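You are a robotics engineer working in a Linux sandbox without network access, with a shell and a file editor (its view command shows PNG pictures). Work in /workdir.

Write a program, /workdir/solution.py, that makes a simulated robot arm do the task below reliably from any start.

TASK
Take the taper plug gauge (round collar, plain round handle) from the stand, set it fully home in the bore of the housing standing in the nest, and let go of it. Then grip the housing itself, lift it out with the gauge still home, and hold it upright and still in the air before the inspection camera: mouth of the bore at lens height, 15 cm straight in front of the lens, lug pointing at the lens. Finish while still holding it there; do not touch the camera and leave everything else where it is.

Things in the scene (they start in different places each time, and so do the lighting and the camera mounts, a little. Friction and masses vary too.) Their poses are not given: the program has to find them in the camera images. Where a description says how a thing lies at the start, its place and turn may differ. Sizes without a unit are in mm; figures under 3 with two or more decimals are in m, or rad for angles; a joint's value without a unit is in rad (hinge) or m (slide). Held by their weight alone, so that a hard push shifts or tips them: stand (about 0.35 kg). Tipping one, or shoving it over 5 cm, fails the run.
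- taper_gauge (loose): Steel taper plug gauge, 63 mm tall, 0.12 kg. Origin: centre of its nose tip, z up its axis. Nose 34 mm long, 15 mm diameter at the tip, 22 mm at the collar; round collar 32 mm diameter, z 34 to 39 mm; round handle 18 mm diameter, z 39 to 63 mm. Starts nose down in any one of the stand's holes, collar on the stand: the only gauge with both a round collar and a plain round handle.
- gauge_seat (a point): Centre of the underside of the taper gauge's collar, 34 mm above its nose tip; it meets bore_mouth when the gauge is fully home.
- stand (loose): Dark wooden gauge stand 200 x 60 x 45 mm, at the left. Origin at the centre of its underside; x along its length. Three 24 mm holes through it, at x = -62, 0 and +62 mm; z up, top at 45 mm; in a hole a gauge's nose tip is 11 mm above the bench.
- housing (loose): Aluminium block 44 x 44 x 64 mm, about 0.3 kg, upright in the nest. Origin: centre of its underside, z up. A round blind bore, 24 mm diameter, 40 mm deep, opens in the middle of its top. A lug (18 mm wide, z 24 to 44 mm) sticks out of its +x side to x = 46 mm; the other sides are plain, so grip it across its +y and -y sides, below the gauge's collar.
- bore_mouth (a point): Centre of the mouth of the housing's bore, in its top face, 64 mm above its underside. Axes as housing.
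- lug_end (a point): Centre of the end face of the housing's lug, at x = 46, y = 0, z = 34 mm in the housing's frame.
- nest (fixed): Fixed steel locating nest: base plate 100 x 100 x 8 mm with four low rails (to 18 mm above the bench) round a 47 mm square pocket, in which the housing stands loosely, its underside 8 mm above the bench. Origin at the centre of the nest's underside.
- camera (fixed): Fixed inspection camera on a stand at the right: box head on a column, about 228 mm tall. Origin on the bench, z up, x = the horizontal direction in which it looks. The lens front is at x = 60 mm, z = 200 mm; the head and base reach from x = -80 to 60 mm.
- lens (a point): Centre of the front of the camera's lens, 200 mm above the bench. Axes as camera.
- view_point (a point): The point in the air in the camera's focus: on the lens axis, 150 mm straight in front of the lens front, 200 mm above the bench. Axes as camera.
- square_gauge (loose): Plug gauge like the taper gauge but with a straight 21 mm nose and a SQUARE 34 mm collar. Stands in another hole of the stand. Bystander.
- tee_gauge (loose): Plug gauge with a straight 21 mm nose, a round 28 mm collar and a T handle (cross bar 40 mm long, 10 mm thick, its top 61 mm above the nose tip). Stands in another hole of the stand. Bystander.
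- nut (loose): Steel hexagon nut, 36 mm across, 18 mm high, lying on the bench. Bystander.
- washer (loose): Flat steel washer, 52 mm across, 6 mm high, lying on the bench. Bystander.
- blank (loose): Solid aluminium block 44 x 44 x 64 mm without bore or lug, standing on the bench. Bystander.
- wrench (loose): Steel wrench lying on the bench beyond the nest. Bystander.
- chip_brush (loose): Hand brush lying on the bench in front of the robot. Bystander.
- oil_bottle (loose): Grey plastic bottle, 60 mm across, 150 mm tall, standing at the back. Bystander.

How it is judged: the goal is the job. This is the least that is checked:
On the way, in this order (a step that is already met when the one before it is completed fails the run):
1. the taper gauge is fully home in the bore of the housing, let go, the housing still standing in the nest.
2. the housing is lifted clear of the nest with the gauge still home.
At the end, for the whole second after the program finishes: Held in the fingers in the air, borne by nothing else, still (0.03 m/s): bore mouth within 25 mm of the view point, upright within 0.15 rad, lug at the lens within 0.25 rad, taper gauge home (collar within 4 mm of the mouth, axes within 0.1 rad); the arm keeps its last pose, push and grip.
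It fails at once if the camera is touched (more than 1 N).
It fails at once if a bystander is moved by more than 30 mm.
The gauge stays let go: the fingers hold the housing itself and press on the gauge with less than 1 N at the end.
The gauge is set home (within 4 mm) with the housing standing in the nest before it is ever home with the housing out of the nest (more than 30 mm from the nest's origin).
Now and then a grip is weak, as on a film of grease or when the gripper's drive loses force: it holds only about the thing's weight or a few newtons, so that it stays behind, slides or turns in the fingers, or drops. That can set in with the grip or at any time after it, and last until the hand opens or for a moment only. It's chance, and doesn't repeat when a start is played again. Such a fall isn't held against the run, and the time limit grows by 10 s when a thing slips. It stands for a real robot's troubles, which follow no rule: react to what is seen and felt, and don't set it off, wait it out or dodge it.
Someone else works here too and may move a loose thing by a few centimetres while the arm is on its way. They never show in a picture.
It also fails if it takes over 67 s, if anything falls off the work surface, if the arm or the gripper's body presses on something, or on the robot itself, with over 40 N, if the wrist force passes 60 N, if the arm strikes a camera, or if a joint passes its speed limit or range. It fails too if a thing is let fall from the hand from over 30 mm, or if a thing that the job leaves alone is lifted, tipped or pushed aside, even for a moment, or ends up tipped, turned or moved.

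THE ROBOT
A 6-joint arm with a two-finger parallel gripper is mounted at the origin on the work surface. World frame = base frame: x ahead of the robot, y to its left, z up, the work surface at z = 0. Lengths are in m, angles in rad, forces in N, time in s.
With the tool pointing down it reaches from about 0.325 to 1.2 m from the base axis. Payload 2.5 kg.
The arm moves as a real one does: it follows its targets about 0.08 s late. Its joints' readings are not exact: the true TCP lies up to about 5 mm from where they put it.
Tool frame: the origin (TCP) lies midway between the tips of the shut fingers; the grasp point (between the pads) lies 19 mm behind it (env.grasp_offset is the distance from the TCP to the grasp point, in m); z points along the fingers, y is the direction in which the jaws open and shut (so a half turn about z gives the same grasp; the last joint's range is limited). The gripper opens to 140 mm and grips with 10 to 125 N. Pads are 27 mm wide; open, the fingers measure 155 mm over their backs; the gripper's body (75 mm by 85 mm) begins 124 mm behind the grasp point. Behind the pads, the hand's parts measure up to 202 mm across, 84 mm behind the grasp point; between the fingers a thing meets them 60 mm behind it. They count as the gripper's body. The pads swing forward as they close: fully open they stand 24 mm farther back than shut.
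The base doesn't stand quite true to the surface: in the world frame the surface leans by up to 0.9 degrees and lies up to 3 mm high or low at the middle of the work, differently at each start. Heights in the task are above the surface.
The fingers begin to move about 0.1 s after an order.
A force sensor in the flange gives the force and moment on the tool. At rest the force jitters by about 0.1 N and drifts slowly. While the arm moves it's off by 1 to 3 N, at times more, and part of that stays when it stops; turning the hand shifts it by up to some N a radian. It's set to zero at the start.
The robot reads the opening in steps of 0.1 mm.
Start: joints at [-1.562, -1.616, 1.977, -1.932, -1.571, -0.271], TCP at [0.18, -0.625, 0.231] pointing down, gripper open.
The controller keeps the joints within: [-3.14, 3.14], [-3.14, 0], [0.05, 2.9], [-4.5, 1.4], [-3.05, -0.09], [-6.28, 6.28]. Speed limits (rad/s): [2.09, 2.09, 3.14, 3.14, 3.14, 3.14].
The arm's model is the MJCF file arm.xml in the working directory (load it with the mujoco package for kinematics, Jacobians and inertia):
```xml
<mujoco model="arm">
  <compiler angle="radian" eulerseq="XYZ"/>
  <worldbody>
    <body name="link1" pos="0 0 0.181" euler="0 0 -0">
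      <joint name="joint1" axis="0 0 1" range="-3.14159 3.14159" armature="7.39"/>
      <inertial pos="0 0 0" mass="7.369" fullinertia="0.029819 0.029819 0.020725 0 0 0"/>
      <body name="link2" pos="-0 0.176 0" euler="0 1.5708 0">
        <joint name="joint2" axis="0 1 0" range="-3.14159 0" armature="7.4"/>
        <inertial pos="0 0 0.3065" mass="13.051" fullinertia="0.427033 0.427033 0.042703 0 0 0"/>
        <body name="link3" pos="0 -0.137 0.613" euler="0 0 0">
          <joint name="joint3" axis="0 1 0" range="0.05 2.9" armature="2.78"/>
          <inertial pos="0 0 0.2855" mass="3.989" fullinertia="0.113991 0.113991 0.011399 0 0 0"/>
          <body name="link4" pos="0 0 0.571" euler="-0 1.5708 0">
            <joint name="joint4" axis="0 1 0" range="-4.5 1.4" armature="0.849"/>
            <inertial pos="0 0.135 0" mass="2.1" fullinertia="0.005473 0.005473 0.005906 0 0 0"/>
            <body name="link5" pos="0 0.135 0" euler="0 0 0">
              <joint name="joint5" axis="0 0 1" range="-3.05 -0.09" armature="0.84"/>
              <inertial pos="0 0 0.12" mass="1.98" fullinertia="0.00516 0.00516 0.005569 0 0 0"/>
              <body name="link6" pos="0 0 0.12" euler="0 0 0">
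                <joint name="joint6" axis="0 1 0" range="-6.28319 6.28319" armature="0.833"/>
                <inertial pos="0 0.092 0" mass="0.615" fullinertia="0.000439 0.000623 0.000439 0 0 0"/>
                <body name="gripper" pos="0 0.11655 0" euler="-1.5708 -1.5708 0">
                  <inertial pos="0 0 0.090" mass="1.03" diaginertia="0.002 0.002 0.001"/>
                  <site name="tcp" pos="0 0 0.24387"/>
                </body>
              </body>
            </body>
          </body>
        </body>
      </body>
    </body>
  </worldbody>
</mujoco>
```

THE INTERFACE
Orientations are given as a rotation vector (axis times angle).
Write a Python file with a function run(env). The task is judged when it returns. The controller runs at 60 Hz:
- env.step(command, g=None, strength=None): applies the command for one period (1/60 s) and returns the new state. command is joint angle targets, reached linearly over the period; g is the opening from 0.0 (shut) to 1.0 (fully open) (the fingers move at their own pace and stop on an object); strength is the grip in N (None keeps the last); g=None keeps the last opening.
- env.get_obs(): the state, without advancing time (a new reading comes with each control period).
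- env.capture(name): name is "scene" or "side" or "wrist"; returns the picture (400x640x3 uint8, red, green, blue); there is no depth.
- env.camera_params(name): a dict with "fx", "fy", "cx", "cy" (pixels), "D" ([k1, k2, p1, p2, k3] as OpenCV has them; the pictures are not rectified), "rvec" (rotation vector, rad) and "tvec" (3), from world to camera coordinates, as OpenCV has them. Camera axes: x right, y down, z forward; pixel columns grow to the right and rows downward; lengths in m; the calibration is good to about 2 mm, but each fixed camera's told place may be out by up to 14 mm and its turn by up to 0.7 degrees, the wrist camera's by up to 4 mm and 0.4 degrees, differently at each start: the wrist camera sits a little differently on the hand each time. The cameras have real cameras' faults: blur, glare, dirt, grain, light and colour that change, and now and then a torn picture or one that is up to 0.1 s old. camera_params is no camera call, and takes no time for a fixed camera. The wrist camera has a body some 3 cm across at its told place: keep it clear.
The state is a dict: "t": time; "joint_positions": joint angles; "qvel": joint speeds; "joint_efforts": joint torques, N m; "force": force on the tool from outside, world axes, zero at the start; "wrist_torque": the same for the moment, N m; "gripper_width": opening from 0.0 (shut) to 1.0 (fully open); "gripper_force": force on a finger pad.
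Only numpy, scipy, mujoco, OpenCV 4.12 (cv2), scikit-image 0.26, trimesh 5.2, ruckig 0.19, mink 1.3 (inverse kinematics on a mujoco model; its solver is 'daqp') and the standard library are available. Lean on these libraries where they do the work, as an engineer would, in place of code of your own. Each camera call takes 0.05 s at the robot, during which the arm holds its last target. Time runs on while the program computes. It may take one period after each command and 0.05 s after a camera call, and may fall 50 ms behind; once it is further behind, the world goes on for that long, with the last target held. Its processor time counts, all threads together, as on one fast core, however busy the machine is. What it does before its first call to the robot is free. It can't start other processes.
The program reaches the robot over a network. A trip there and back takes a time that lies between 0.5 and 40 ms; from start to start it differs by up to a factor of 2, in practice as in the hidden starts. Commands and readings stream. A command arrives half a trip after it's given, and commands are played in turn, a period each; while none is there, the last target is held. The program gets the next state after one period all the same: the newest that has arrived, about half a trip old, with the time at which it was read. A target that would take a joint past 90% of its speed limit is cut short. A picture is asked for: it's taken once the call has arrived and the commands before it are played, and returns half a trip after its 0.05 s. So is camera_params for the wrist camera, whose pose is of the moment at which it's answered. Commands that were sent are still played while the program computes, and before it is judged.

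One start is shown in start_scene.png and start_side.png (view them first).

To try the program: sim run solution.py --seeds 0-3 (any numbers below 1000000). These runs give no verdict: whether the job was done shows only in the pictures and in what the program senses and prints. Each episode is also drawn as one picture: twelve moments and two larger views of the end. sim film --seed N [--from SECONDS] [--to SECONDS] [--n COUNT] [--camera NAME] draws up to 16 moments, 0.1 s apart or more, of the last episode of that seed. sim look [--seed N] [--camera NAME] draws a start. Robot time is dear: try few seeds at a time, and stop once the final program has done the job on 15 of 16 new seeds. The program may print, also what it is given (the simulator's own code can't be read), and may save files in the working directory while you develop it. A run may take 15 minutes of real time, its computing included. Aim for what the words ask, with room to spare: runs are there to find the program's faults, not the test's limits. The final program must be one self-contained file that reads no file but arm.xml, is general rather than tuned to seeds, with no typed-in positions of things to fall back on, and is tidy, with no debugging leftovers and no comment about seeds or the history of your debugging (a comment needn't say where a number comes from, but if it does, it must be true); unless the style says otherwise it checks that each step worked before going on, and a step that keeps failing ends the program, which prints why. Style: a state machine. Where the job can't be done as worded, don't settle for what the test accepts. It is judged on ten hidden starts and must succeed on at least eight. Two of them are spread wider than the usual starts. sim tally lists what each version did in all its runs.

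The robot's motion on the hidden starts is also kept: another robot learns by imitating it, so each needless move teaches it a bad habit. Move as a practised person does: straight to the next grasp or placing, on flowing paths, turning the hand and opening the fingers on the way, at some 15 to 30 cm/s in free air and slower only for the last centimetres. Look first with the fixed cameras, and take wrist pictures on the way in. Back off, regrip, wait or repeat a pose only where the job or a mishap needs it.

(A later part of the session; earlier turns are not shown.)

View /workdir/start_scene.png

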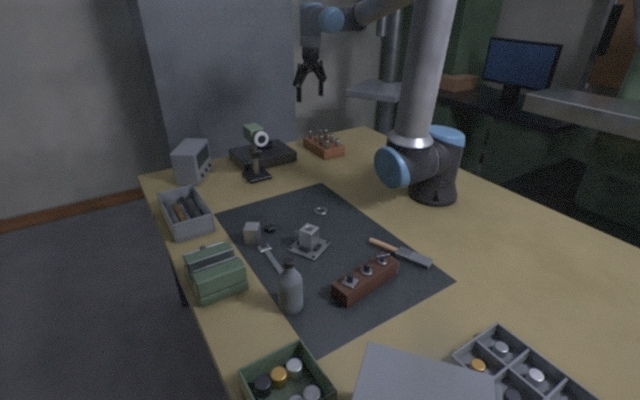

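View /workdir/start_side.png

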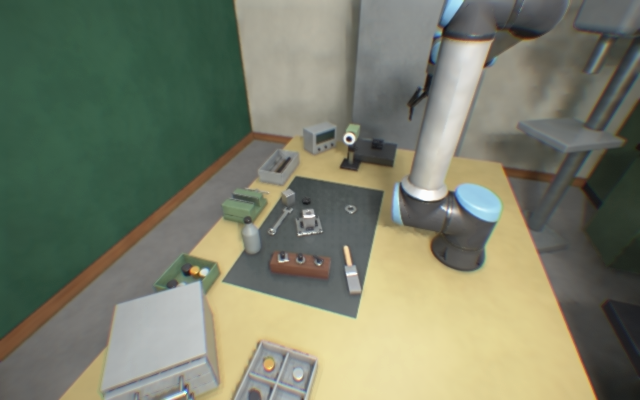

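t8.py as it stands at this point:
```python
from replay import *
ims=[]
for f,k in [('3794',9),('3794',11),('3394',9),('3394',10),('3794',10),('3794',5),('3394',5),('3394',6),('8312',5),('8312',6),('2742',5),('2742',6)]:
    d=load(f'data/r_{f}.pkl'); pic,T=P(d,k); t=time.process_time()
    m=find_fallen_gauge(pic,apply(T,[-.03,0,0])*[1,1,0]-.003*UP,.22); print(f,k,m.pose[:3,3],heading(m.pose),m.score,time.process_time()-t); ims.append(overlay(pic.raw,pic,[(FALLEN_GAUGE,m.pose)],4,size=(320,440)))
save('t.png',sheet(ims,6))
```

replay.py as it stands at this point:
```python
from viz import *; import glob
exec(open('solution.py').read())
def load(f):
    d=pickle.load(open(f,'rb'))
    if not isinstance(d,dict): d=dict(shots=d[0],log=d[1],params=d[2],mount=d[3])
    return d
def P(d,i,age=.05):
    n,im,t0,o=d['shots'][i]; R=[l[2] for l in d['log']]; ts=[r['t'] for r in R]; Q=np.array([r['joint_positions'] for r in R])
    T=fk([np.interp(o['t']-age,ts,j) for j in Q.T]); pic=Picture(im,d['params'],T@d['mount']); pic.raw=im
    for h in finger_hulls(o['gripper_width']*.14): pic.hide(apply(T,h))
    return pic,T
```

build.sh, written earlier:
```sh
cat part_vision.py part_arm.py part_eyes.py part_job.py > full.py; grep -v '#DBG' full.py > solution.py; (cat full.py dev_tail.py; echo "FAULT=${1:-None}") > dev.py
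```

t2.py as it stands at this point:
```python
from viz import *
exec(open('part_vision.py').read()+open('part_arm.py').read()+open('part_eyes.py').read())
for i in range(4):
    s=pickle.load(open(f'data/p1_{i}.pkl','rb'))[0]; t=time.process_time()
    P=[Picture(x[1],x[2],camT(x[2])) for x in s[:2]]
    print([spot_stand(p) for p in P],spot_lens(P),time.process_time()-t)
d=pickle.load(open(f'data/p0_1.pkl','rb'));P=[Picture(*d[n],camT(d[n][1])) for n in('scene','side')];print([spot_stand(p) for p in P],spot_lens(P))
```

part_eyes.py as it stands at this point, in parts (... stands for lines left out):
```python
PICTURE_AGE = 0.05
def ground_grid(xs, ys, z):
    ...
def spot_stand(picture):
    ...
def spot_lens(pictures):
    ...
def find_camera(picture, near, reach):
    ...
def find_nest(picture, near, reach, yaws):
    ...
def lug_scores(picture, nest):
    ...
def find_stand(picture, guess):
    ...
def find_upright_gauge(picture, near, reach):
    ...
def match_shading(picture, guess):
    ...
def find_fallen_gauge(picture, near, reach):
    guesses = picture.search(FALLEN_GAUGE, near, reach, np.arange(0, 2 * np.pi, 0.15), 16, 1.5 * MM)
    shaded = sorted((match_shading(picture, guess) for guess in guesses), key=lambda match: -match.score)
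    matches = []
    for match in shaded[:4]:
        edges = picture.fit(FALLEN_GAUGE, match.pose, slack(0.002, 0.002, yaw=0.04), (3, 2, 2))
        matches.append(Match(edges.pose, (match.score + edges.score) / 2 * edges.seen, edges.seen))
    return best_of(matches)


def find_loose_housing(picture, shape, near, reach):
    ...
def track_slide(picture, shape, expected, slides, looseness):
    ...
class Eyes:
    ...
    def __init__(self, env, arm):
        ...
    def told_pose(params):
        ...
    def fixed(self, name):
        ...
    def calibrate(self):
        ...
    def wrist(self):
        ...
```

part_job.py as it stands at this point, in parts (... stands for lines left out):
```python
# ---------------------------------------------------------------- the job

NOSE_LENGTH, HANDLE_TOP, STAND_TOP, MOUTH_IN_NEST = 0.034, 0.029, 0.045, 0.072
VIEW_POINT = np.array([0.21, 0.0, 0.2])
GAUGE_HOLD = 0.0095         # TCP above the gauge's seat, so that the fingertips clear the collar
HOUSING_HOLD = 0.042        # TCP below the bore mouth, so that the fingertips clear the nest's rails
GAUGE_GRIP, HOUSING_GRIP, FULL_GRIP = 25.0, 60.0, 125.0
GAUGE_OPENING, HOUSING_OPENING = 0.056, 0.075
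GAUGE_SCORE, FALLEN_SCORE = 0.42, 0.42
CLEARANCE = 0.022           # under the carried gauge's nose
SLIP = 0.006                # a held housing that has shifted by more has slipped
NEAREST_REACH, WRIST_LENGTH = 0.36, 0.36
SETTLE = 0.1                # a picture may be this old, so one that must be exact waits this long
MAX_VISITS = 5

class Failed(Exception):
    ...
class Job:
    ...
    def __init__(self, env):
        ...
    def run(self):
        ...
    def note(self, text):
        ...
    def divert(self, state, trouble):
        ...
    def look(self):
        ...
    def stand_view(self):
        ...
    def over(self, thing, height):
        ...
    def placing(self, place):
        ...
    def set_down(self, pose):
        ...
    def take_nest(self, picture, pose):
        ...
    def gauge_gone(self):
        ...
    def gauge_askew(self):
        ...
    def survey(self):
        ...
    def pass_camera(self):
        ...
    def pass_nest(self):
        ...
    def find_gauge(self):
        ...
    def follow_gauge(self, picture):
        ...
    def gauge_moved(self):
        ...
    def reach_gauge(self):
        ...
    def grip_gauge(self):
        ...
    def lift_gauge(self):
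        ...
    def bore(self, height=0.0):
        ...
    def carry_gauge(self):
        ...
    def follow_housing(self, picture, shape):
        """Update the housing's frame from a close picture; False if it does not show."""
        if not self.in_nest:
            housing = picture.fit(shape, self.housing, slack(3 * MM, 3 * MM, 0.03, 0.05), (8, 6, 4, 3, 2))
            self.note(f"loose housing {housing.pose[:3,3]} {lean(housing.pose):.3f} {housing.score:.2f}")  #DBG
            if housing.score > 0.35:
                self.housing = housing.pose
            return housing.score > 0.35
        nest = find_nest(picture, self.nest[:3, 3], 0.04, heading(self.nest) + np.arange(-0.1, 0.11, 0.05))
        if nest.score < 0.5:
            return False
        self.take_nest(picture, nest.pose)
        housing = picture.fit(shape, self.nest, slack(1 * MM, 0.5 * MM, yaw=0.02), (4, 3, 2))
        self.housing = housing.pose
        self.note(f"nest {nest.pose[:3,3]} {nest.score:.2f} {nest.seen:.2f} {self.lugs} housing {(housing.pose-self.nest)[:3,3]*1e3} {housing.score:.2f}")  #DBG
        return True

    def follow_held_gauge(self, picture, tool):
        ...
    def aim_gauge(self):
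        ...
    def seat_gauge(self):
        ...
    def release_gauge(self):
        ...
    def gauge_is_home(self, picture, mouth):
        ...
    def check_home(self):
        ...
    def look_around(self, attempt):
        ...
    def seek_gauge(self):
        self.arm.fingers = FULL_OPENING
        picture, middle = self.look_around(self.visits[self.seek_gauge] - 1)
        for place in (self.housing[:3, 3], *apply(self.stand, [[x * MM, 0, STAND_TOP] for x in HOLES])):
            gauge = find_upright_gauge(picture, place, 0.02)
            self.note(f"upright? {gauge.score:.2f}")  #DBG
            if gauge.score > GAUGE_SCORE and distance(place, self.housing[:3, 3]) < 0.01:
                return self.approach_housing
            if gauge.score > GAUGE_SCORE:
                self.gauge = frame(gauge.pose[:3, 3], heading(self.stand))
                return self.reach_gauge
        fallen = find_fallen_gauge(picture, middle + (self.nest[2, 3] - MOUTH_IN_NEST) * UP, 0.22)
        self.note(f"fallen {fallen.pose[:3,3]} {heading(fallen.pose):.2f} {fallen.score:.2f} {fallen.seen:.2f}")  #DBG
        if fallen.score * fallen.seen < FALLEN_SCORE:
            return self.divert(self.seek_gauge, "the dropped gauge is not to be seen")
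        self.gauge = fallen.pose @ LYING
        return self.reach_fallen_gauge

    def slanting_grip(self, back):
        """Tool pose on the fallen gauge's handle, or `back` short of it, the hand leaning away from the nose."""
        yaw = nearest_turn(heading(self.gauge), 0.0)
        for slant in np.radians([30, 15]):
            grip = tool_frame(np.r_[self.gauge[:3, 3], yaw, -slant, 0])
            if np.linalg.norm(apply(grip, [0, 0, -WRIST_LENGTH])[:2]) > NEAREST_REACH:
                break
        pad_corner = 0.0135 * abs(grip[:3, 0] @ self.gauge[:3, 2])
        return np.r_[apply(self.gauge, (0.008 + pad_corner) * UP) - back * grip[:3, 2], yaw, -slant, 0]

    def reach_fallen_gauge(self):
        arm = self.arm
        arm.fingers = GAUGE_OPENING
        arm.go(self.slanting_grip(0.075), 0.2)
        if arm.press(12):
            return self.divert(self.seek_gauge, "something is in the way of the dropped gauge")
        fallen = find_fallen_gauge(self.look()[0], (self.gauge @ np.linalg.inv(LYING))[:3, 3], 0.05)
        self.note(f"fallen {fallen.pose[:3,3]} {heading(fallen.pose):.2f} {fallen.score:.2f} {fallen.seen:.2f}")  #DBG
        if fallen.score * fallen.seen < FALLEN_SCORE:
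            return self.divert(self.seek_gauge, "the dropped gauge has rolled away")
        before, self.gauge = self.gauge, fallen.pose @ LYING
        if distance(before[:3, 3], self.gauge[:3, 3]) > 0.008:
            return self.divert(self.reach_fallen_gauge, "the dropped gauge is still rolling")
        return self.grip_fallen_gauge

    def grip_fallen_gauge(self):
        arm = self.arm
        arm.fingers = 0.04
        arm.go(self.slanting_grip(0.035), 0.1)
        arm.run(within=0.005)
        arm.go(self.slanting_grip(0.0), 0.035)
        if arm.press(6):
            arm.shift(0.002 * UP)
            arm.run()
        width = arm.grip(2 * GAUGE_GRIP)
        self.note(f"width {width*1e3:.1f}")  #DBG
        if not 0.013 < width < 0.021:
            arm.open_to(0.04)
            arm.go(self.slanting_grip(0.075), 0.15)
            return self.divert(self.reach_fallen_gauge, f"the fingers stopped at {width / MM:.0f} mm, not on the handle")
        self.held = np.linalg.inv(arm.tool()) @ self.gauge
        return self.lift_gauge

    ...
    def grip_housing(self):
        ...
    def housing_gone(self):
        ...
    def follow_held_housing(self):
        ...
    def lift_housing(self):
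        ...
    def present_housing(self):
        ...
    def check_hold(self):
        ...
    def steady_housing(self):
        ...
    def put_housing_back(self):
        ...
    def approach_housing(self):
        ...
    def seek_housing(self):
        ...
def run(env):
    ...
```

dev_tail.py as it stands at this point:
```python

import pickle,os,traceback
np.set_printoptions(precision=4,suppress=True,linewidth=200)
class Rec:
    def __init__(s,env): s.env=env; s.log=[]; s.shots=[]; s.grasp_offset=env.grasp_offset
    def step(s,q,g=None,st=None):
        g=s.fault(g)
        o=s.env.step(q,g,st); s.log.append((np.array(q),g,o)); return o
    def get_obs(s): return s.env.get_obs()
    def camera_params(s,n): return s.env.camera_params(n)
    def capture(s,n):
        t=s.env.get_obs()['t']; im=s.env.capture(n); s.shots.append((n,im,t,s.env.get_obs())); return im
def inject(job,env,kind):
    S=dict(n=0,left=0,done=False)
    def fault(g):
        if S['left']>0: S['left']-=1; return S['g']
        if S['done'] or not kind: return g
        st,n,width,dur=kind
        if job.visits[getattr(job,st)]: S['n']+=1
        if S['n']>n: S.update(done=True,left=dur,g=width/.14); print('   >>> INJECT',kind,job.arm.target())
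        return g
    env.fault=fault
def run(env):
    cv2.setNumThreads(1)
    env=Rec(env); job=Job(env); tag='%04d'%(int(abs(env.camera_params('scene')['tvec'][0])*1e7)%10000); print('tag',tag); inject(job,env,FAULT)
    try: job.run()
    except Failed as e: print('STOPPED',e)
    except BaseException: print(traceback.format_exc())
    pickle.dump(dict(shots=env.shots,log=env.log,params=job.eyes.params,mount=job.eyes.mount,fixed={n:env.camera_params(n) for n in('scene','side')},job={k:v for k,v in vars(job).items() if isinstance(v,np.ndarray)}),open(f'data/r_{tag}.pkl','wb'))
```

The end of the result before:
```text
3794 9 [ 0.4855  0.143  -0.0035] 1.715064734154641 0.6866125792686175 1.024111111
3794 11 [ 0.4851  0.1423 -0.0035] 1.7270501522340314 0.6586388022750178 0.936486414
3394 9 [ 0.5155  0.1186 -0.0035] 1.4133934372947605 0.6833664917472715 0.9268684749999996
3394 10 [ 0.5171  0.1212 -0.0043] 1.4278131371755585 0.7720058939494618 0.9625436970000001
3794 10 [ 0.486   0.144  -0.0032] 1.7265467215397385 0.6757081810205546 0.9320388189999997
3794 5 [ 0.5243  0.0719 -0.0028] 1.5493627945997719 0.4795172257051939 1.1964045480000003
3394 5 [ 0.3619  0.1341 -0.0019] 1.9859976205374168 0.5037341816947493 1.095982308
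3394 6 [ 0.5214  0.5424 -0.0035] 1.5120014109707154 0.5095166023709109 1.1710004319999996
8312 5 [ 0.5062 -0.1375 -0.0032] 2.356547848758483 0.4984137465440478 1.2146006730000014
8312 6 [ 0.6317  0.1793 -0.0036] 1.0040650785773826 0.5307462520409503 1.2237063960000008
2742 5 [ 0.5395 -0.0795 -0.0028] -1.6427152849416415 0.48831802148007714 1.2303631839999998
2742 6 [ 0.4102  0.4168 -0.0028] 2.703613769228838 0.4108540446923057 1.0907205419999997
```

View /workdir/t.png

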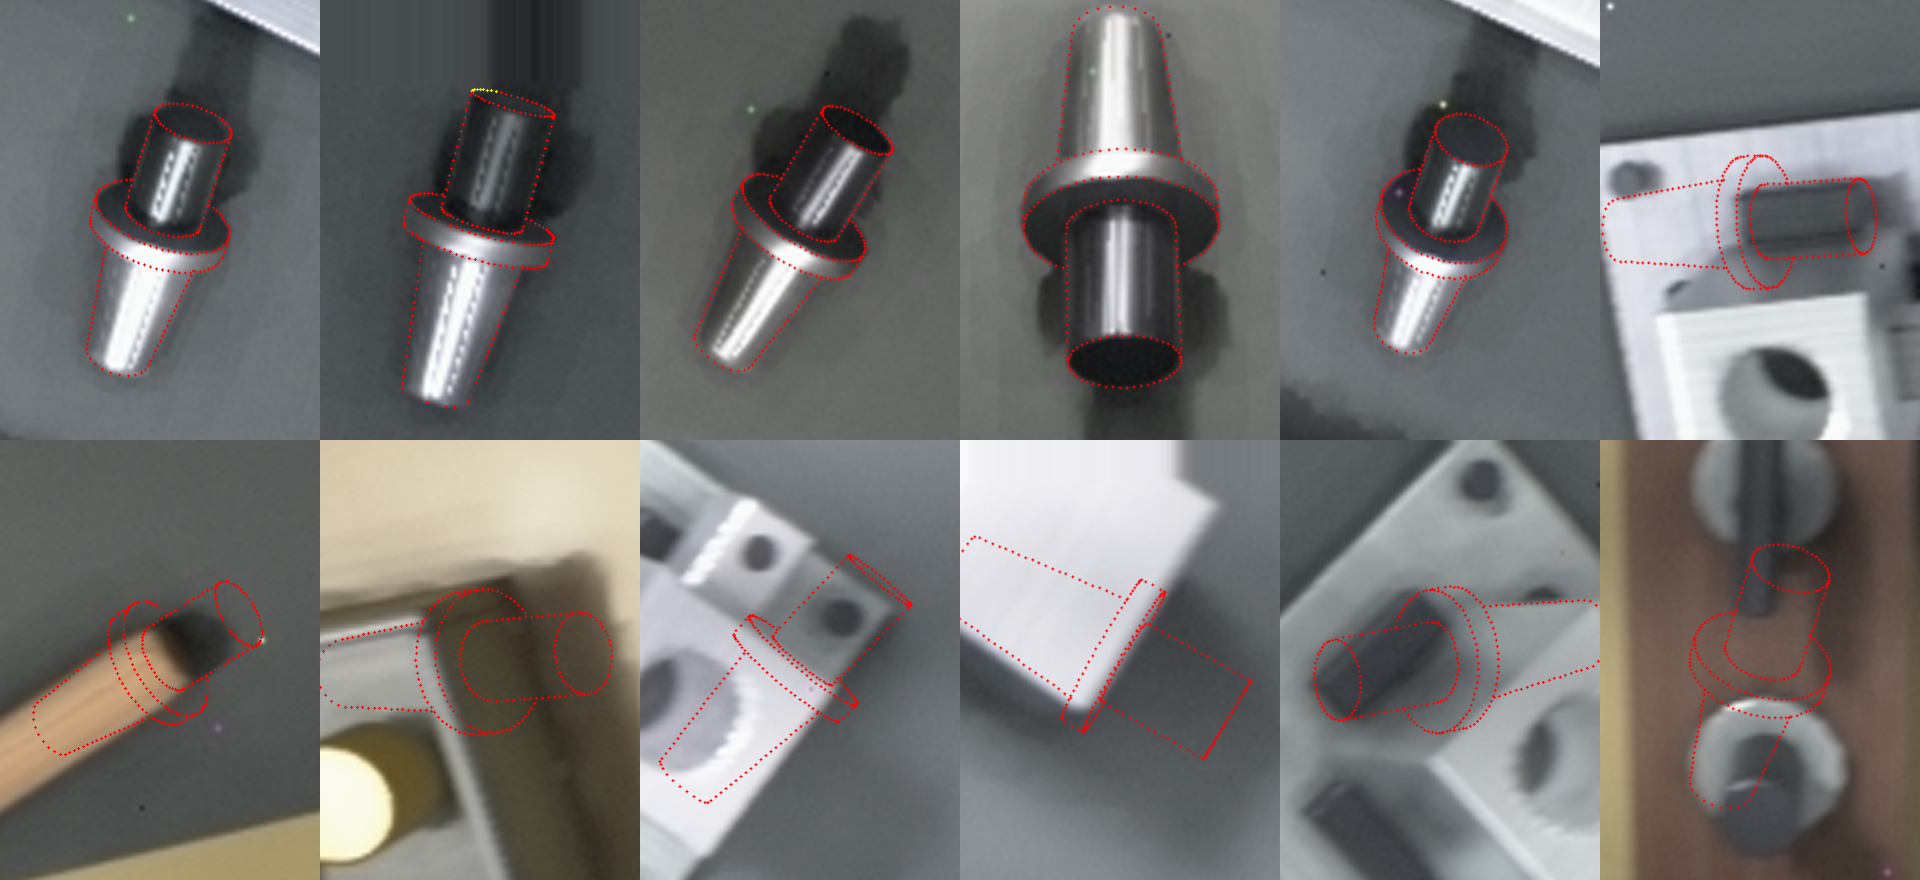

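```bash
cd /workdir; python - <<'E'
s=open('part_eyes.py').read()
s=s.replace("(match.score + edges.score) / 2 * edges.seen","np.sqrt(max(0.0, match.score) * edges.score) * edges.seen").replace("0.15), 16, 1.5","0.15), 12, 1.5")
open('part_eyes.py','w').write(s)
s=open('part_job.py').read()
s=s.replace("fallen.score * fallen.seen <","fallen.score <").replace("0.42, 0.42","0.42, 0.52").replace("arm.grip(2 * GAUGE_GRIP)","arm.grip(1.4 * GAUGE_GRIP)")
s=s.replace('''        if nest.score < 0.5:
            return False''','''        if nest.score < 0.5 or nest.seen < 0.3:
            return False''')
s=s.replace('''        for place in (self.housing[:3, 3], *apply''','''        if self.in_nest:
            self.follow_housing(picture, LOADED_HOUSING)
        for place in (self.housing[:3, 3], *apply''')
open('part_job.py','w').write(s)
E
sh build.sh "('carry_gauge',35,.03,12)"; python t8.py;  sim run dev.py --seeds 20-23 | grep -v drawn | awk '/^seed|peaks|tag/{print; if(/^seed/)p=0; next} /INJECT/{p=1} p'
```

```text
3794 9 [ 0.4855  0.143  -0.0035] 1.715064734154641 0.6296517151891639 0.9287091559999998
3794 11 [ 0.4851  0.1423 -0.0035] 1.7270501522340314 0.587860624314271 0.9168731639999996
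3394 9 [ 0.5155  0.1186 -0.0035] 1.4133934372947605 0.6371991087978065 0.9802757570000002
3394 10 [ 0.5171  0.1212 -0.0043] 1.4278131371755585 0.7589181207295062 1.1039414779999994
3794 10 [ 0.486   0.144  -0.0032] 1.7265467215397385 0.6179096303008548 0.9558225419999999
3794 5 [ 0.5243  0.0719 -0.0028] 1.5493627945997719 0.37618497168805226 0.7245395549999998
3394 5 [ 0.5028 -0.0152 -0.0029] 2.7992786691100853 0.37739396378671 1.0893122599999998
3394 6 [ 0.5405  0.5234 -0.0033] -0.16680038603397895 0.3855207374693674 0.9409844239999998
8312 5 [ 0.5062 -0.1375 -0.0032] 2.356547848758483 0.40076518735743294 0.8141217970000003
8312 6 [ 0.6317  0.1793 -0.0036] 1.0040650785773826 0.42481969100536376 0.9802032499999989
2742 5 [ 0.5395 -0.0795 -0.0028] -1.6427152849416415 0.3995275584951808 1.020936721
2742 6 [ 0.3772  0.279  -0.0037] -1.60246055171299 0.3230394915061479 1.117806173
seed 20: ran (28.36 s, 0.79 s of it while the program computed)
  peaks (forces smoothed over 0.04 s; joint_speed as a share of its limit): {'wrist_N': 11.4, 'joint_speed': 0.66}
    tag 3794
       >>> INJECT ('carry_gauge', 35, 0.03, 12) [ 0.5084  0.2066  0.1378 -0.4573 -0.0001  0.    ]
      9.2 s    the gauge has slipped out of the fingers
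      9.2 s  seek_gauge
     10.3 s  nest [0.4964 0.041  0.0697] 0.91 0.99 [1.1942 0.3107 0.2301 0.1711] housing [-0.0083  0.5478 -0.0988] 0.58
     10.3 s  upright? 0.26
     10.3 s  upright? 0.21
     10.3 s  upright? 0.19
     10.3 s  upright? 0.17
     10.3 s  fallen [ 0.4802  0.1387 -0.0023] 1.59 0.58 1.00
     10.3 s  reach_fallen_gauge
     13.7 s  fallen [ 0.4797  0.1392 -0.0034] 1.64 0.66 1.00
     13.7 s  grip_fallen_gauge
     15.8 s  width 14.8
     15.8 s  lift_gauge
     16.4 s  carry_gauge
     17.9 s  aim_gauge
     18.1 s  nest [0.4988 0.0364 0.0708] 0.83 0.52 [1.1942 0.3152 0.316  0.263 ] housing [-0.1132  0.715  -0.2151] 0.66
     18.1 s  held [ 0.4883 -0.6372 -0.4156] 0.004 0.58 0.57
     18.1 s  seat_gauge
     19.5 s  touched at -0.3
     19.5 s  release_gauge
     23.0 s  check_home
     23.1 s  nest [0.4975 0.0411 0.0688] 0.91 1.00 [1.8591 0.5817 0.3663 0.5928] housing [-0.0196  0.2341  0.1032] 0.60
     23.1 s  home? [-0.0302  0.0108 -2.0293] 0.54 cap 0.85
     23.1 s  grip_housing
     24.7 s  lift_housing
     25.2 s  held [ 0.2755 -0.1347 -0.7885] slip 1.1 0.006 0.70 w 42.6 60.3
     25.2 s  present_housing
     26.9 s  check_hold
     27.0 s  held [ 0.3193 -0.1519 -0.5173] slip 0.9 0.005 0.56 w 42.6 60.3
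     27.0 s  home? [ 0.0459  0.0252 -0.4519] 0.51 cap 0.46
     27.0 s  the housing is held before the camera with the gauge home
seed 21: ran (27.18 s, 0.62 s of it while the program computed)
  peaks (forces smoothed over 0.04 s; joint_speed as a share of its limit): {'wrist_N': 13.62, 'joint_speed': 0.65}
    tag 3394
       >>> INJECT ('carry_gauge', 35, 0.03, 12) [ 0.5395  0.2492  0.1351 -0.6369 -0.0001  0.    ]
      9.0 s    the gauge has slipped out of the fingers
      9.0 s  seek_gauge
     10.1 s  nest [ 0.5063 -0.0481  0.0694] 0.89 0.33 [0.5765 0.2772 0.1025 0.1588] housing [ 0.4653 -0.4899 -0.0011] 0.54
     10.1 s  upright? 0.12
     10.1 s  upright? 0.00
     10.1 s  upright? 0.00
     10.1 s  upright? 0.00
     10.1 s  fallen [ 0.5153  0.1183 -0.0033] 1.41 0.64 1.00
     10.1 s  reach_fallen_gauge
     13.2 s  fallen [ 0.517   0.121  -0.0045] 1.43 0.76 1.00
     13.2 s  grip_fallen_gauge
     15.4 s  width 15.0
     15.4 s  lift_gauge
     16.0 s  carry_gauge
     17.4 s  aim_gauge
     17.6 s  nest [ 0.5083 -0.0519  0.0712] 0.82 0.50 [0.5765 0.2824 0.1261 0.1763] housing [1.2112 0.1328 0.0485] 0.60
     17.6 s  held [ 0.0335 -0.5523 -0.0412] 0.007 0.57 0.57
     17.6 s  seat_gauge
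     19.1 s  touched at -0.6
     19.1 s  release_gauge
     22.5 s  check_home
     22.6 s  nest [ 0.5076 -0.0466  0.0697] 0.88 1.00 [1.2588 0.5737 0.1704 0.4961] housing [ 1.244  -0.0093  0.0063] 0.53
     22.6 s  home? [ 0.7523 -0.0282  0.6357] 0.54 cap 0.69
     22.6 s  grip_housing
     24.3 s  lift_housing
     24.8 s  held [0.3091 0.4537 0.4458] slip 1.0 0.014 0.61 w 42.6 59.7
     24.8 s  present_housing
     25.8 s  check_hold
     25.9 s  held [ 0.0627  0.8336 -0.274 ] slip 1.1 0.014 0.66 w 42.6 59.7
     25.9 s  home? [ 0.1096  0.1315 -0.0038] 0.48 cap 0.45
     25.9 s  the housing is held before the camera with the gauge home
seed 22: stopped at 17.25 s: the force at the wrist passed 60 N (17.25 s, 2.03 s of it while the program computed)
  peaks (forces smoothed over 0.04 s; joint_speed as a share of its limit): {'wrist_N': 65.51, 'joint_speed': 0.49}
    tag 6008
       >>> INJECT ('carry_gauge', 35, 0.03, 12) [ 0.5603  0.2169  0.1339 -0.4256 -0.0001  0.    ]
      9.0 s    the gauge has slipped out of the fingers
      9.0 s  seek_gauge
     10.2 s  nest [0.5663 0.1462 0.0674] 0.91 1.00 [1.4461 0.2827 0.0799 0.3414] housing [ 0.8938  0.3764 -0.0645] 0.64
     10.2 s  upright? 0.26
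     10.2 s  upright? 0.31
     10.2 s  upright? 0.15
     10.2 s  upright? 0.34
     10.2 s  fallen [ 0.5687  0.2274 -0.0051] -2.76 0.51 1.00
     10.2 s    the dropped gauge is not to be seen
     10.2 s  seek_gauge
     11.9 s  nest [0.5665 0.147  0.0669] 0.87 1.00 [2.0885 0.5358 0.1476 0.4949] housing [0.5811 0.8102 0.0412] 0.59
     11.9 s  upright? 0.16
     11.9 s  upright? 0.00
     11.9 s  upright? 0.00
     11.9 s  upright? 0.00
     11.9 s  fallen [ 0.5689  0.2291 -0.0058] -2.77 0.52 0.97
     11.9 s    the dropped gauge is not to be seen
     11.9 s  seek_gauge
     14.1 s  nest [0.5655 0.1459 0.0665] 0.89 0.51 [2.0885 0.5871 0.309  0.5141] housing [1.2873 0.1675 0.0004] 0.39
     14.1 s  upright? 0.12
     14.1 s  upright? 0.32
     14.1 s  upright? 0.32
     14.1 s  upright? 0.32
     14.1 s  fallen [ 0.568   0.228  -0.0058] -2.79 0.54 1.00
     14.1 s  reach_fallen_gauge
     16.8 s  fallen [ 0.5683  0.2284 -0.0061] -2.76 0.58 1.00
     16.8 s  grip_fallen_gauge
    Traceback (most recent call last):
      File "/workdir/dev.py", line 1166, in run
        try: job.run()
             ~~~~~~~^^
      File "/workdir/dev.py", line 659, in run
        state = state()
      File "/workdir/dev.py", line 1002, in grip_fallen_gauge
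        arm.run(within=0.005)
        ~~~~~~~^^^^^^^^^^^^^^
      File "/workdir/dev.py", line 416, in run
        self.tick()
        ~~~~~~~~~^^
      File "/workdir/dev.py", line 406, in tick
        self.readings.append(self.env.step(self.solver.q, self.fingers / FULL_OPENING, self.strength))
                             ~~~~~~~~~~~~~^^^^^^^^^^^^^^^^^^^^^^^^^^^^^^^^^^^^^^^^^^^^^^^^^^^^^^^^^^^
      File "/workdir/dev.py", line 1148, in step
        o=s.env.step(q,g,st); s.log.append((np.array(q),g,o)); return o
    Over: ended
seed 23: ran (18.61 s, 2.98 s of it while the program computed)
  peaks (forces smoothed over 0.04 s; joint_speed as a share of its limit): {'wrist_N': 3.64, 'joint_speed': 0.37}
    tag 7701
       >>> INJECT ('carry_gauge', 35, 0.03, 12) [ 0.6066  0.2306  0.1409 -0.6741 -0.0001  0.    ]
      9.2 s    the gauge has slipped out of the fingers
      9.2 s  seek_gauge
     10.3 s  nest [0.5825 0.1296 0.0717] 0.88 1.00 [1.0246 0.4152 0.1116 0.1572] housing [ 0.1173 -0.5945 -0.0546] 0.40
     10.3 s  upright? 0.22
     10.3 s  upright? 0.27
     10.3 s  upright? 0.30
     10.3 s  upright? 0.17
     10.3 s  fallen [ 0.6008  0.2918 -0.0003] 2.96 0.41 1.00
     10.3 s    the dropped gauge is not to be seen
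     10.3 s  seek_gauge
     12.0 s  nest [0.5832 0.1296 0.0738] 0.82 1.00 [1.5689 0.5123 0.2618 0.1779] housing [-0.4759 -0.8702 -0.1661] 0.36
     12.0 s  upright? 0.19
     12.0 s  upright? 0.00
     12.0 s  upright? 0.00
     12.0 s  upright? 0.00
     12.0 s  fallen [ 0.718  -0.009   0.0014] 2.94 0.35 1.00
     12.0 s    the dropped gauge is not to be seen
     12.0 s  seek_gauge
     14.2 s  nest [0.5822 0.1293 0.0705] 0.79 0.37 [1.5689 0.5123 0.368  0.1779] housing [ 0.6361 -0.1987 -0.0038] 0.37
     14.2 s  upright? 0.00
     14.2 s  upright? 0.36
     14.2 s  upright? 0.36
     14.2 s  upright? 0.27
     14.2 s  fallen [ 0.508   0.3179 -0.0012] 2.63 0.45 1.00
     14.2 s    the dropped gauge is not to be seen
     14.2 s  seek_gauge
     15.8 s  nest [0.5825 0.1296 0.0715] 0.88 1.00 [2.2192 0.7518 0.5033 0.3301] housing [-0.0031 -0.5753 -0.0644] 0.38
     15.8 s  upright? 0.21
     15.8 s  upright? 0.28
     15.8 s  upright? 0.31
     15.8 s  upright? 0.17
     15.8 s  fallen [ 0.6009  0.2919 -0.0005] 2.97 0.41 1.00
     15.8 s    the dropped gauge is not to be seen
     15.8 s  seek_gauge
     16.6 s  nest [0.5825 0.1296 0.0715] 0.87 1.00 [2.8713 1.0073 0.6268 0.4909] housing [-0.0038 -0.6153 -0.0686] 0.39
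     16.6 s  upright? 0.22
     16.6 s  upright? 0.28
     16.6 s  upright? 0.31
     16.6 s  upright? 0.19
     16.6 s  fallen [ 0.6009  0.292  -0.0006] 2.97 0.41 1.00
     16.6 s    the dropped gauge is not to be seen
    STOPPED seek_gauge was tried 5 times; last trouble: the dropped gauge is not to be seen
4 run
```

```bash
cd /workdir; ls data | grep -E '6008|7701'; python - <<'E'
from replay import *
import os
ims=[]
for t in ('6008','7701'):
    if os.path.exists(f'data/r_{t}.pkl'):
        a=load(f'data/r_{t}.pkl'); ims+=[a['shots'][k][1] for k in (9,11,12)]
save('t.png',sheet(ims,3))
E
ls -t pics | head -4
```

View /workdir/t.png

```text
r_7701.pkl
film_30_23.png
film_30_22.png
film_30_21.png
film_30_20.png
```

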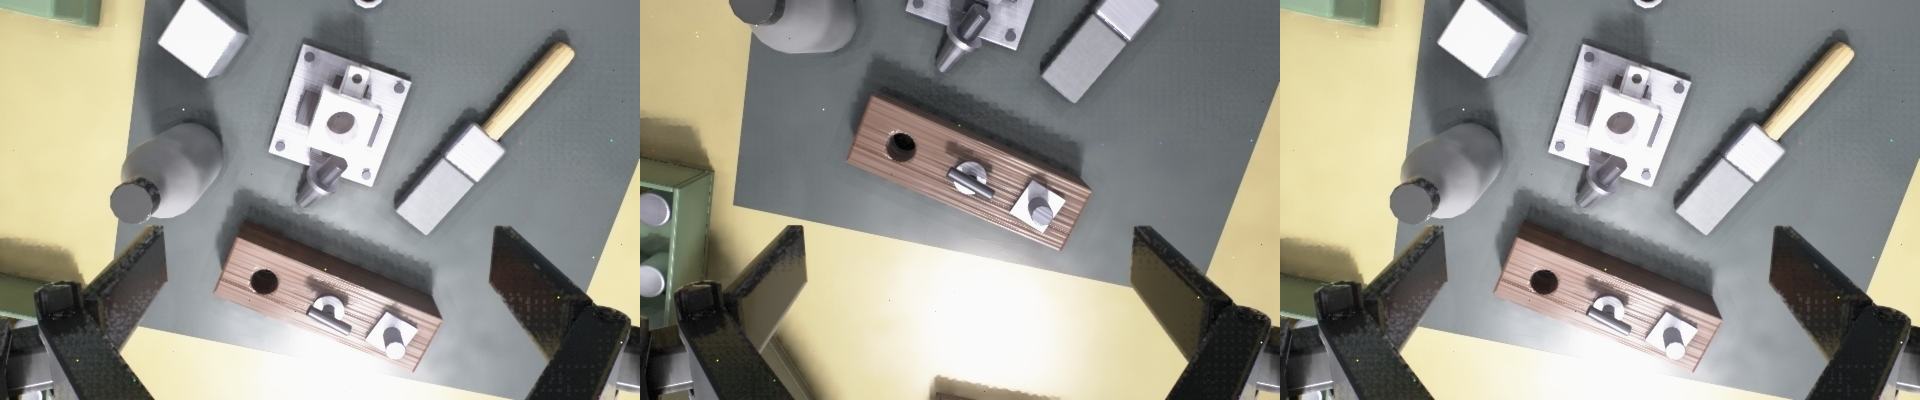

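View /workdir/pics/film_30_22.png

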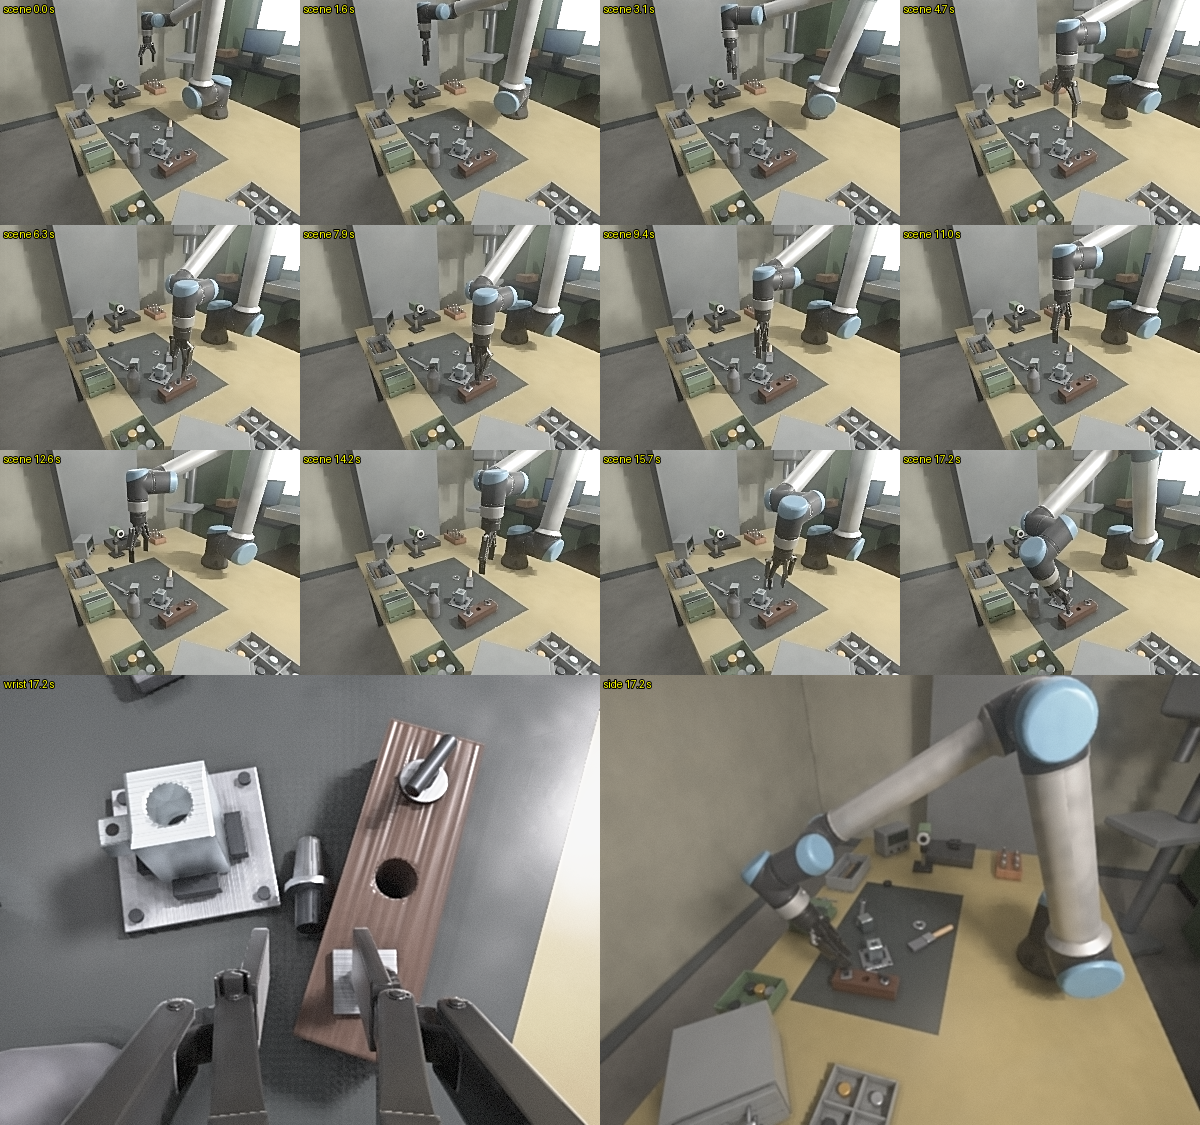

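```bash
cd /workdir; python - <<'E'
s=open('part_job.py').read()
a=s.index("    def slanting_grip"); b=s.index("    def reach_fallen_gauge")
s=s[:a]+'''    def has_room(self, tool):
        """Whether the fingers can come in along their length to a tool frame, past the stand and the housing."""
        fingers = np.vstack(finger_hulls(NARROW_OPENING))
        swept = apply(tool, np.vstack([fingers - back * UP for back in np.arange(0, 0.08, 0.008)]))
        blocks = [(self.stand, (102, 32, 47)), (self.stand, (84, 22, 77)), (self.housing, (25, 25, 3))]
        for place, (x, y, top) in blocks:
            local = apply(np.linalg.inv(place), swept) / MM
            if np.any((np.abs(local[:, 0]) < x) & (np.abs(local[:, 1]) < y) & (local[:, 2] < top)):
                return False
        return np.linalg.norm(apply(tool, -WRIST_LENGTH * UP)[:2]) > NEAREST_REACH

    def slanting_grip(self, back):
        """Tool pose on the fallen gauge's handle, or `back` short of it, the hand leaning away from the nose."""
        yaw = nearest_turn(heading(self.gauge), 0.0)
        for slant in np.radians([30, 15]):
            pad_corner = 0.0135 * np.sin(lean(self.gauge) - slant)
            pose = np.r_[apply(self.gauge, (0.008 + pad_corner) * UP), yaw, -slant, 0]
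            if self.has_room(tool_frame(pose)):
                return np.r_[apply(tool_frame(pose), -back * UP), pose[3:]]
        raise Failed("the dropped gauge lies where the fingers have no room to grip it")

'''+s[b:]
s=s.replace('''        arm.fingers = 0.04
        arm.go(self.slanting_grip(0.035), 0.1)
        arm.run(within=0.005)
        arm.go(self.slanting_grip(0.0), 0.035)
        if arm.press(6):
''','''        arm.fingers = NARROW_OPENING
        arm.go(self.slanting_grip(0.06), 0.1)
        arm.run(within=0.003)
        arm.go(self.slanting_grip(0.0), 0.04)
        if arm.press(6):
''').replace("arm.open_to(0.04)","arm.open_to(NARROW_OPENING)").replace("GAUGE_OPENING, HOUSING_OPENING = 0.056, 0.075","NARROW_OPENING, GAUGE_OPENING, HOUSING_OPENING = 0.036, 0.056, 0.075").replace("0.42, 0.52","0.42, 0.5")
open('part_job.py','w').write(s)
s=open('dev_tail.py').read()
a=s.index("def inject"); b=s.index("def run(env)")
s=s[:a]+'''def inject(job,env,kind):
    S=dict(n=0,left=0,done=False,weak=False)
    def fault(g,f):
        if S['weak']:
            if g>0: S['weak']=False
            else: return g,10.
        if S['left']>0: S['left']-=1; return S['g'],f
        if S['done'] or not kind: return g,f
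        st,n,width,dur=kind
        if job.visits[getattr(job,st)]: S['n']+=1
        if S['n']>n:
            S['done']=True; print('   >>> INJECT',kind,job.arm.target())
            if width=='weak': S['weak']=True
            elif width=='move':
                job.stand[:2,3]+=dur; job.gauge[:2,3]+=dur; job.arm.shift([*dur,0])
            else: S.update(left=dur,g=width/.14)
        return g,f
    env.fault=fault
'''+s[b:]
s=s.replace("g=s.fault(g)","g,st=s.fault(g,st)")
s=s.replace("    except BaseException: print(traceback.format_exc())","    except BaseException: print(traceback.format_exc()[-600:])")
open('dev_tail.py','w').write(s)
E
cat > f.sh <<'E'
sh build.sh "$1"; sim run dev.py --seeds $2 | grep -v drawn | awk '/^seed|peaks|tag|STOP/{print; if(/^seed/)p=0; next} /INJECT/{p=1} p'
E
sh f.sh "('present_housing',35,.06,20)" 24-25; sh f.sh "('present_housing',35,'weak',0)" 26;  sh f.sh "('reach_gauge',2,'move',(.03,.03))" 27; sh f.sh "('present_housing',30,.047,3)" 28
```

```text
seed 24: ran (22.27 s, 0.31 s of it while the program computed)
  peaks (forces smoothed over 0.04 s; joint_speed as a share of its limit): {'wrist_N': 12.88, 'joint_speed': 0.27}
    tag 0051
       >>> INJECT ('present_housing', 35, 0.06, 20) [ 0.5535 -0.1053  0.1141 -1.2158 -0.0002  0.0002]
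     14.8 s    the grip on the housing gave way
     14.8 s  steady_housing
     15.0 s  held [  0.119   -0.064  -35.5133] slip 36.4 0.037 0.21 w 60.0 0.0
     15.1 s  held [ 1.2229  0.4861 -7.2781] slip 7.5 0.004 0.28 w 41.8 0.0
     15.2 s  held [ 1.4295 -0.0393 -8.5741] slip 8.9 0.009 0.32 w 16.8 0.0
     15.4 s  held [  0.3021  -0.4587 -20.0818] slip 20.2 0.014 0.29 w 0.0 0.0
     15.5 s  held [  0.2845  -0.4076 -20.3086] slip 20.4 0.014 0.28 w 0.0 0.0
     15.6 s  held [  0.3013  -0.4325 -20.1887] slip 20.3 0.013 0.29 w 0.0 0.0
     15.6 s  put_housing_back
     15.6 s    the housing has slipped out of the fingers
     15.6 s  seek_housing
     16.6 s  sought [ 0.5543 -0.1438  0.0663] -1.58 0.03 0.73 False
     16.6 s  approach_housing
     17.9 s  check_home
     18.1 s  loose housing [ 0.554  -0.1429  0.0622] 0.018 0.65
     18.1 s  home? [-0.5857  0.0148 -0.7554] 0.57 cap 0.92
     18.1 s  grip_housing
     19.5 s  lift_housing
     20.0 s  held [ 0.1659  0.4235 -1.9822] slip 2.2 0.013 0.76 w 42.5 60.4
     20.0 s  present_housing
     20.8 s  check_hold
     20.9 s  held [ 0.0421  0.4578 -2.316 ] slip 2.5 0.005 0.70 w 42.5 60.3
     20.9 s  home? [-0.4869  0.1139 -0.192 ] 0.49 cap 0.64
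     20.9 s  the housing is held before the camera with the gauge home
seed 25: ran (22.38 s, 1.23 s of it while the program computed)
  peaks (forces smoothed over 0.04 s; joint_speed as a share of its limit): {'wrist_N': 11.41, 'joint_speed': 0.25}
    tag 9908
       >>> INJECT ('present_housing', 35, 0.06, 20) [ 0.4847  0.0288  0.0952 -0.7124 -0.0002  0.    ]
     13.9 s    the grip on the housing gave way
     13.9 s  steady_housing
     14.2 s  held [  0.074   -0.3158 -13.5574] slip 15.1 0.054 0.08 w 60.0 0.0
     14.3 s  held [  0.8532   0.2672 -25.4544] slip 26.1 0.028 0.10 w 60.0 0.0
     14.4 s  held [0.0932 0.1289 0.5464] slip 0.7 0.004 0.08 w 39.8 0.0
     14.6 s  held [  0.1519  -0.1053 -20.8088] slip 21.4 0.027 0.08 w 0.1 0.0
     14.7 s  held [  0.246   -0.3759 -20.396 ] slip 21.0 0.028 0.08 w 0.0 0.0
     14.8 s  held [  0.234   -0.2553 -20.6107] slip 21.3 0.030 0.08 w 0.0 0.0
     14.8 s  put_housing_back
     14.8 s    the housing has slipped out of the fingers
     14.8 s  seek_housing
     15.9 s  sought [ 0.5172 -0.0627  0.0641] 0.37 0.03 0.23 False
     15.9 s    the housing is not to be seen standing; it may have fallen over
     15.9 s  seek_housing
     17.2 s  sought [ 0.5339 -0.1012  0.0646] 0.41 0.10 0.21 False
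     17.2 s    the housing is not to be seen standing; it may have fallen over
     17.2 s  seek_housing
     19.1 s  sought [0.475  0.1272 0.0647] -0.06 0.06 0.30 False
     19.1 s    the housing is not to be seen standing; it may have fallen over
     19.1 s  seek_housing
     20.5 s  sought [ 0.5174 -0.0626  0.0635] -1.21 0.05 0.31 False
     20.5 s    the housing is not to be seen standing; it may have fallen over
     20.5 s  seek_housing
     20.9 s  sought [ 0.5173 -0.0626  0.0631] -1.21 0.05 0.32 False
     20.9 s    the housing is not to be seen standing; it may have fallen over
    STOPPED seek_housing was tried 5 times; last trouble: the housing is not to be seen standing; it may have fallen over
2 run
seed 26: ran (16.82 s)
  peaks (forces smoothed over 0.04 s; joint_speed as a share of its limit): {'wrist_N': 14.87, 'joint_speed': 0.31}
    tag 9040
       >>> INJECT ('present_housing', 35, 'weak', 0) [ 0.4997  0.0354  0.0921 -1.0083 -0.0001  0.0001]
     15.4 s  check_hold
     15.5 s  held [ 0.0224 -0.3323 -0.9951] slip 1.2 0.006 0.58 w 42.5 59.8
     15.5 s  home? [ 0.4267 -0.0363  0.9716] 0.44 cap 0.39
     15.5 s  the housing is held before the camera with the gauge home
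1 run
seed 27: ran (18.67 s)
  peaks (forces smoothed over 0.04 s; joint_speed as a share of its limit): {'wrist_N': 12.25, 'joint_speed': 0.28}
    tag 2453
       >>> INJECT ('reach_gauge', 2, 'move', (0.03, 0.03)) [ 0.567   0.3364  0.1999 -0.0666  0.      0.    ]
      7.1 s    the gauge is not where it was
      7.1 s  find_gauge
      7.9 s  stand [0.5477 0.3245 0.0055] 0.78 [0.4861 0.3304 0.0505] 0.70
      7.9 s  reach_gauge
      9.0 s  gauge [0.4858 0.3302 0.0479] 0.76 stand 0.0487
      9.6 s  grip_gauge
      9.8 s  gauge [0.486  0.3304 0.0474] 0.83 stand 0.0484
     10.2 s  width 16.0 [-0.7369 -0.0317  1.8037] 25.9
     10.2 s  lift_gauge
     10.7 s  carry_gauge
     12.5 s  aim_gauge
     12.7 s  nest [ 0.4997 -0.0357  0.0713] 0.87 0.82 [1.3364 0.3849 0.2891 0.1593] housing [-0.0672 -0.2064  0.0251] 0.65
     12.7 s  held [-0.0361 -0.033   0.3021] 0.018 0.58 0.30
     12.7 s  seat_gauge
     14.0 s  touched at 0.8
     14.0 s  release_gauge
     14.3 s  check_home
     14.4 s  nest [ 0.5001 -0.0355  0.0714] 0.88 0.90 [2.0786 0.3978 0.2968 0.2089] housing [-0.0226 -0.2679 -0.1742] 0.68
     14.4 s  home? [-0.2757 -0.2881 -1.6044] 0.61 cap 0.85
     14.4 s  grip_housing
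     15.5 s  lift_housing
     16.0 s  held [ 0.3583 -0.1072 -0.7146] slip 0.9 0.007 0.75 w 42.5 60.2
     16.0 s  present_housing
     17.3 s  check_hold
     17.4 s  held [ 0.2876 -0.041  -0.9441] slip 1.2 0.007 0.67 w 42.5 60.2
     17.4 s  home? [-0.3742  0.1746 -0.7406] 0.49 cap 0.58
     17.4 s  the housing is held before the camera with the gauge home
1 run
seed 28: ran (28.52 s)
  peaks (forces smoothed over 0.04 s; joint_speed as a share of its limit): {'wrist_N': 15.68, 'joint_speed': 0.26}
    tag 1628
       >>> INJECT ('present_housing', 30, 0.047, 3) [ 0.5139 -0.1404  0.106  -1.2594 -0.0001  0.0002]
     14.1 s    the grip on the housing gave way
     14.1 s  steady_housing
     14.4 s  held [  0.112    0.272  -16.9072] slip 17.0 0.002 0.47 w 39.0 126.4
     14.6 s  held [-0.0966  0.184  -0.7007] slip 0.8 0.001 0.49 w 39.0 126.4
     14.6 s  put_housing_back
     14.7 s  held [-0.0692  0.1866 -0.6533] slip 0.7 0.001 0.47 w 39.0 126.4
     15.9 s  held [-0.0384  0.0778 -0.4166] slip 0.4 0.001 0.69 w 39.0 126.4
     16.5 s  put back at 0.5
     16.8 s  approach_housing
     17.4 s  check_home
     17.5 s  nest [ 0.5241 -0.072   0.0715] 0.72 0.90 [2.5278 0.4104 0.3498 0.2027] housing [-0.7343  0.3822  0.2294] 0.65
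     17.5 s  home? [-0.3842 -0.3118 -2.7951] 0.52 cap 0.62
     17.5 s  grip_housing
     18.6 s  lift_housing
     19.1 s  held [ 0.1816  0.038  -0.0549] slip 0.4 0.003 0.69 w 42.6 60.3
     19.1 s  present_housing
     20.4 s  check_hold
     20.5 s  held [ 0.0895  0.1626 -0.5409] slip 0.7 0.004 0.49 w 42.6 60.3
     20.5 s  home? [-0.2059 -0.2209 -1.7428] 0.38 cap 0.34
     20.6 s  held [-0.008   0.3199 -1.0752] slip 1.2 0.004 0.48 w 42.6 60.3
     20.6 s  home? [-0.1655 -0.2409 -1.7787] 0.40 cap 0.32
     20.7 s  held [ 0.0096  0.2721 -0.8906] slip 1.0 0.004 0.49 w 42.6 60.3
     20.7 s  home? [-0.1949 -0.206  -1.9286] 0.39 cap 0.40
     20.7 s    the gauge is not seen home
     20.7 s  put_housing_back
     20.8 s  held [-0.0202  0.3112 -1.0339] slip 1.2 0.004 0.48 w 42.6 60.3
     22.5 s  held [ 0.1522  0.0807 -0.1152] slip 0.3 0.003 0.68 w 42.6 60.3
     23.1 s  put back at 0.3
     23.3 s  approach_housing
     24.1 s  check_home
     24.2 s  nest [ 0.5241 -0.072   0.0721] 0.81 0.91 [3.1918 0.4767 0.3853 0.2526] housing [-0.4413 -0.0837 -0.0007] 0.66
     24.2 s  home? [-0.2534 -0.2371 -2.7733] 0.54 cap 0.64
     24.2 s  grip_housing
     25.3 s  lift_housing
     25.7 s  held [ 0.1765  0.0638 -0.2564] slip 0.4 0.003 0.69 w 42.5 60.3
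     25.7 s  present_housing
     27.1 s  check_hold
     27.2 s  held [ 0.0201  0.2503 -1.0336] slip 1.1 0.003 0.51 w 42.5 60.3
     27.2 s  home? [-0.0749 -0.1636 -1.589 ] 0.42 cap 0.37
     27.2 s  the housing is held before the camera with the gauge home
1 run
```

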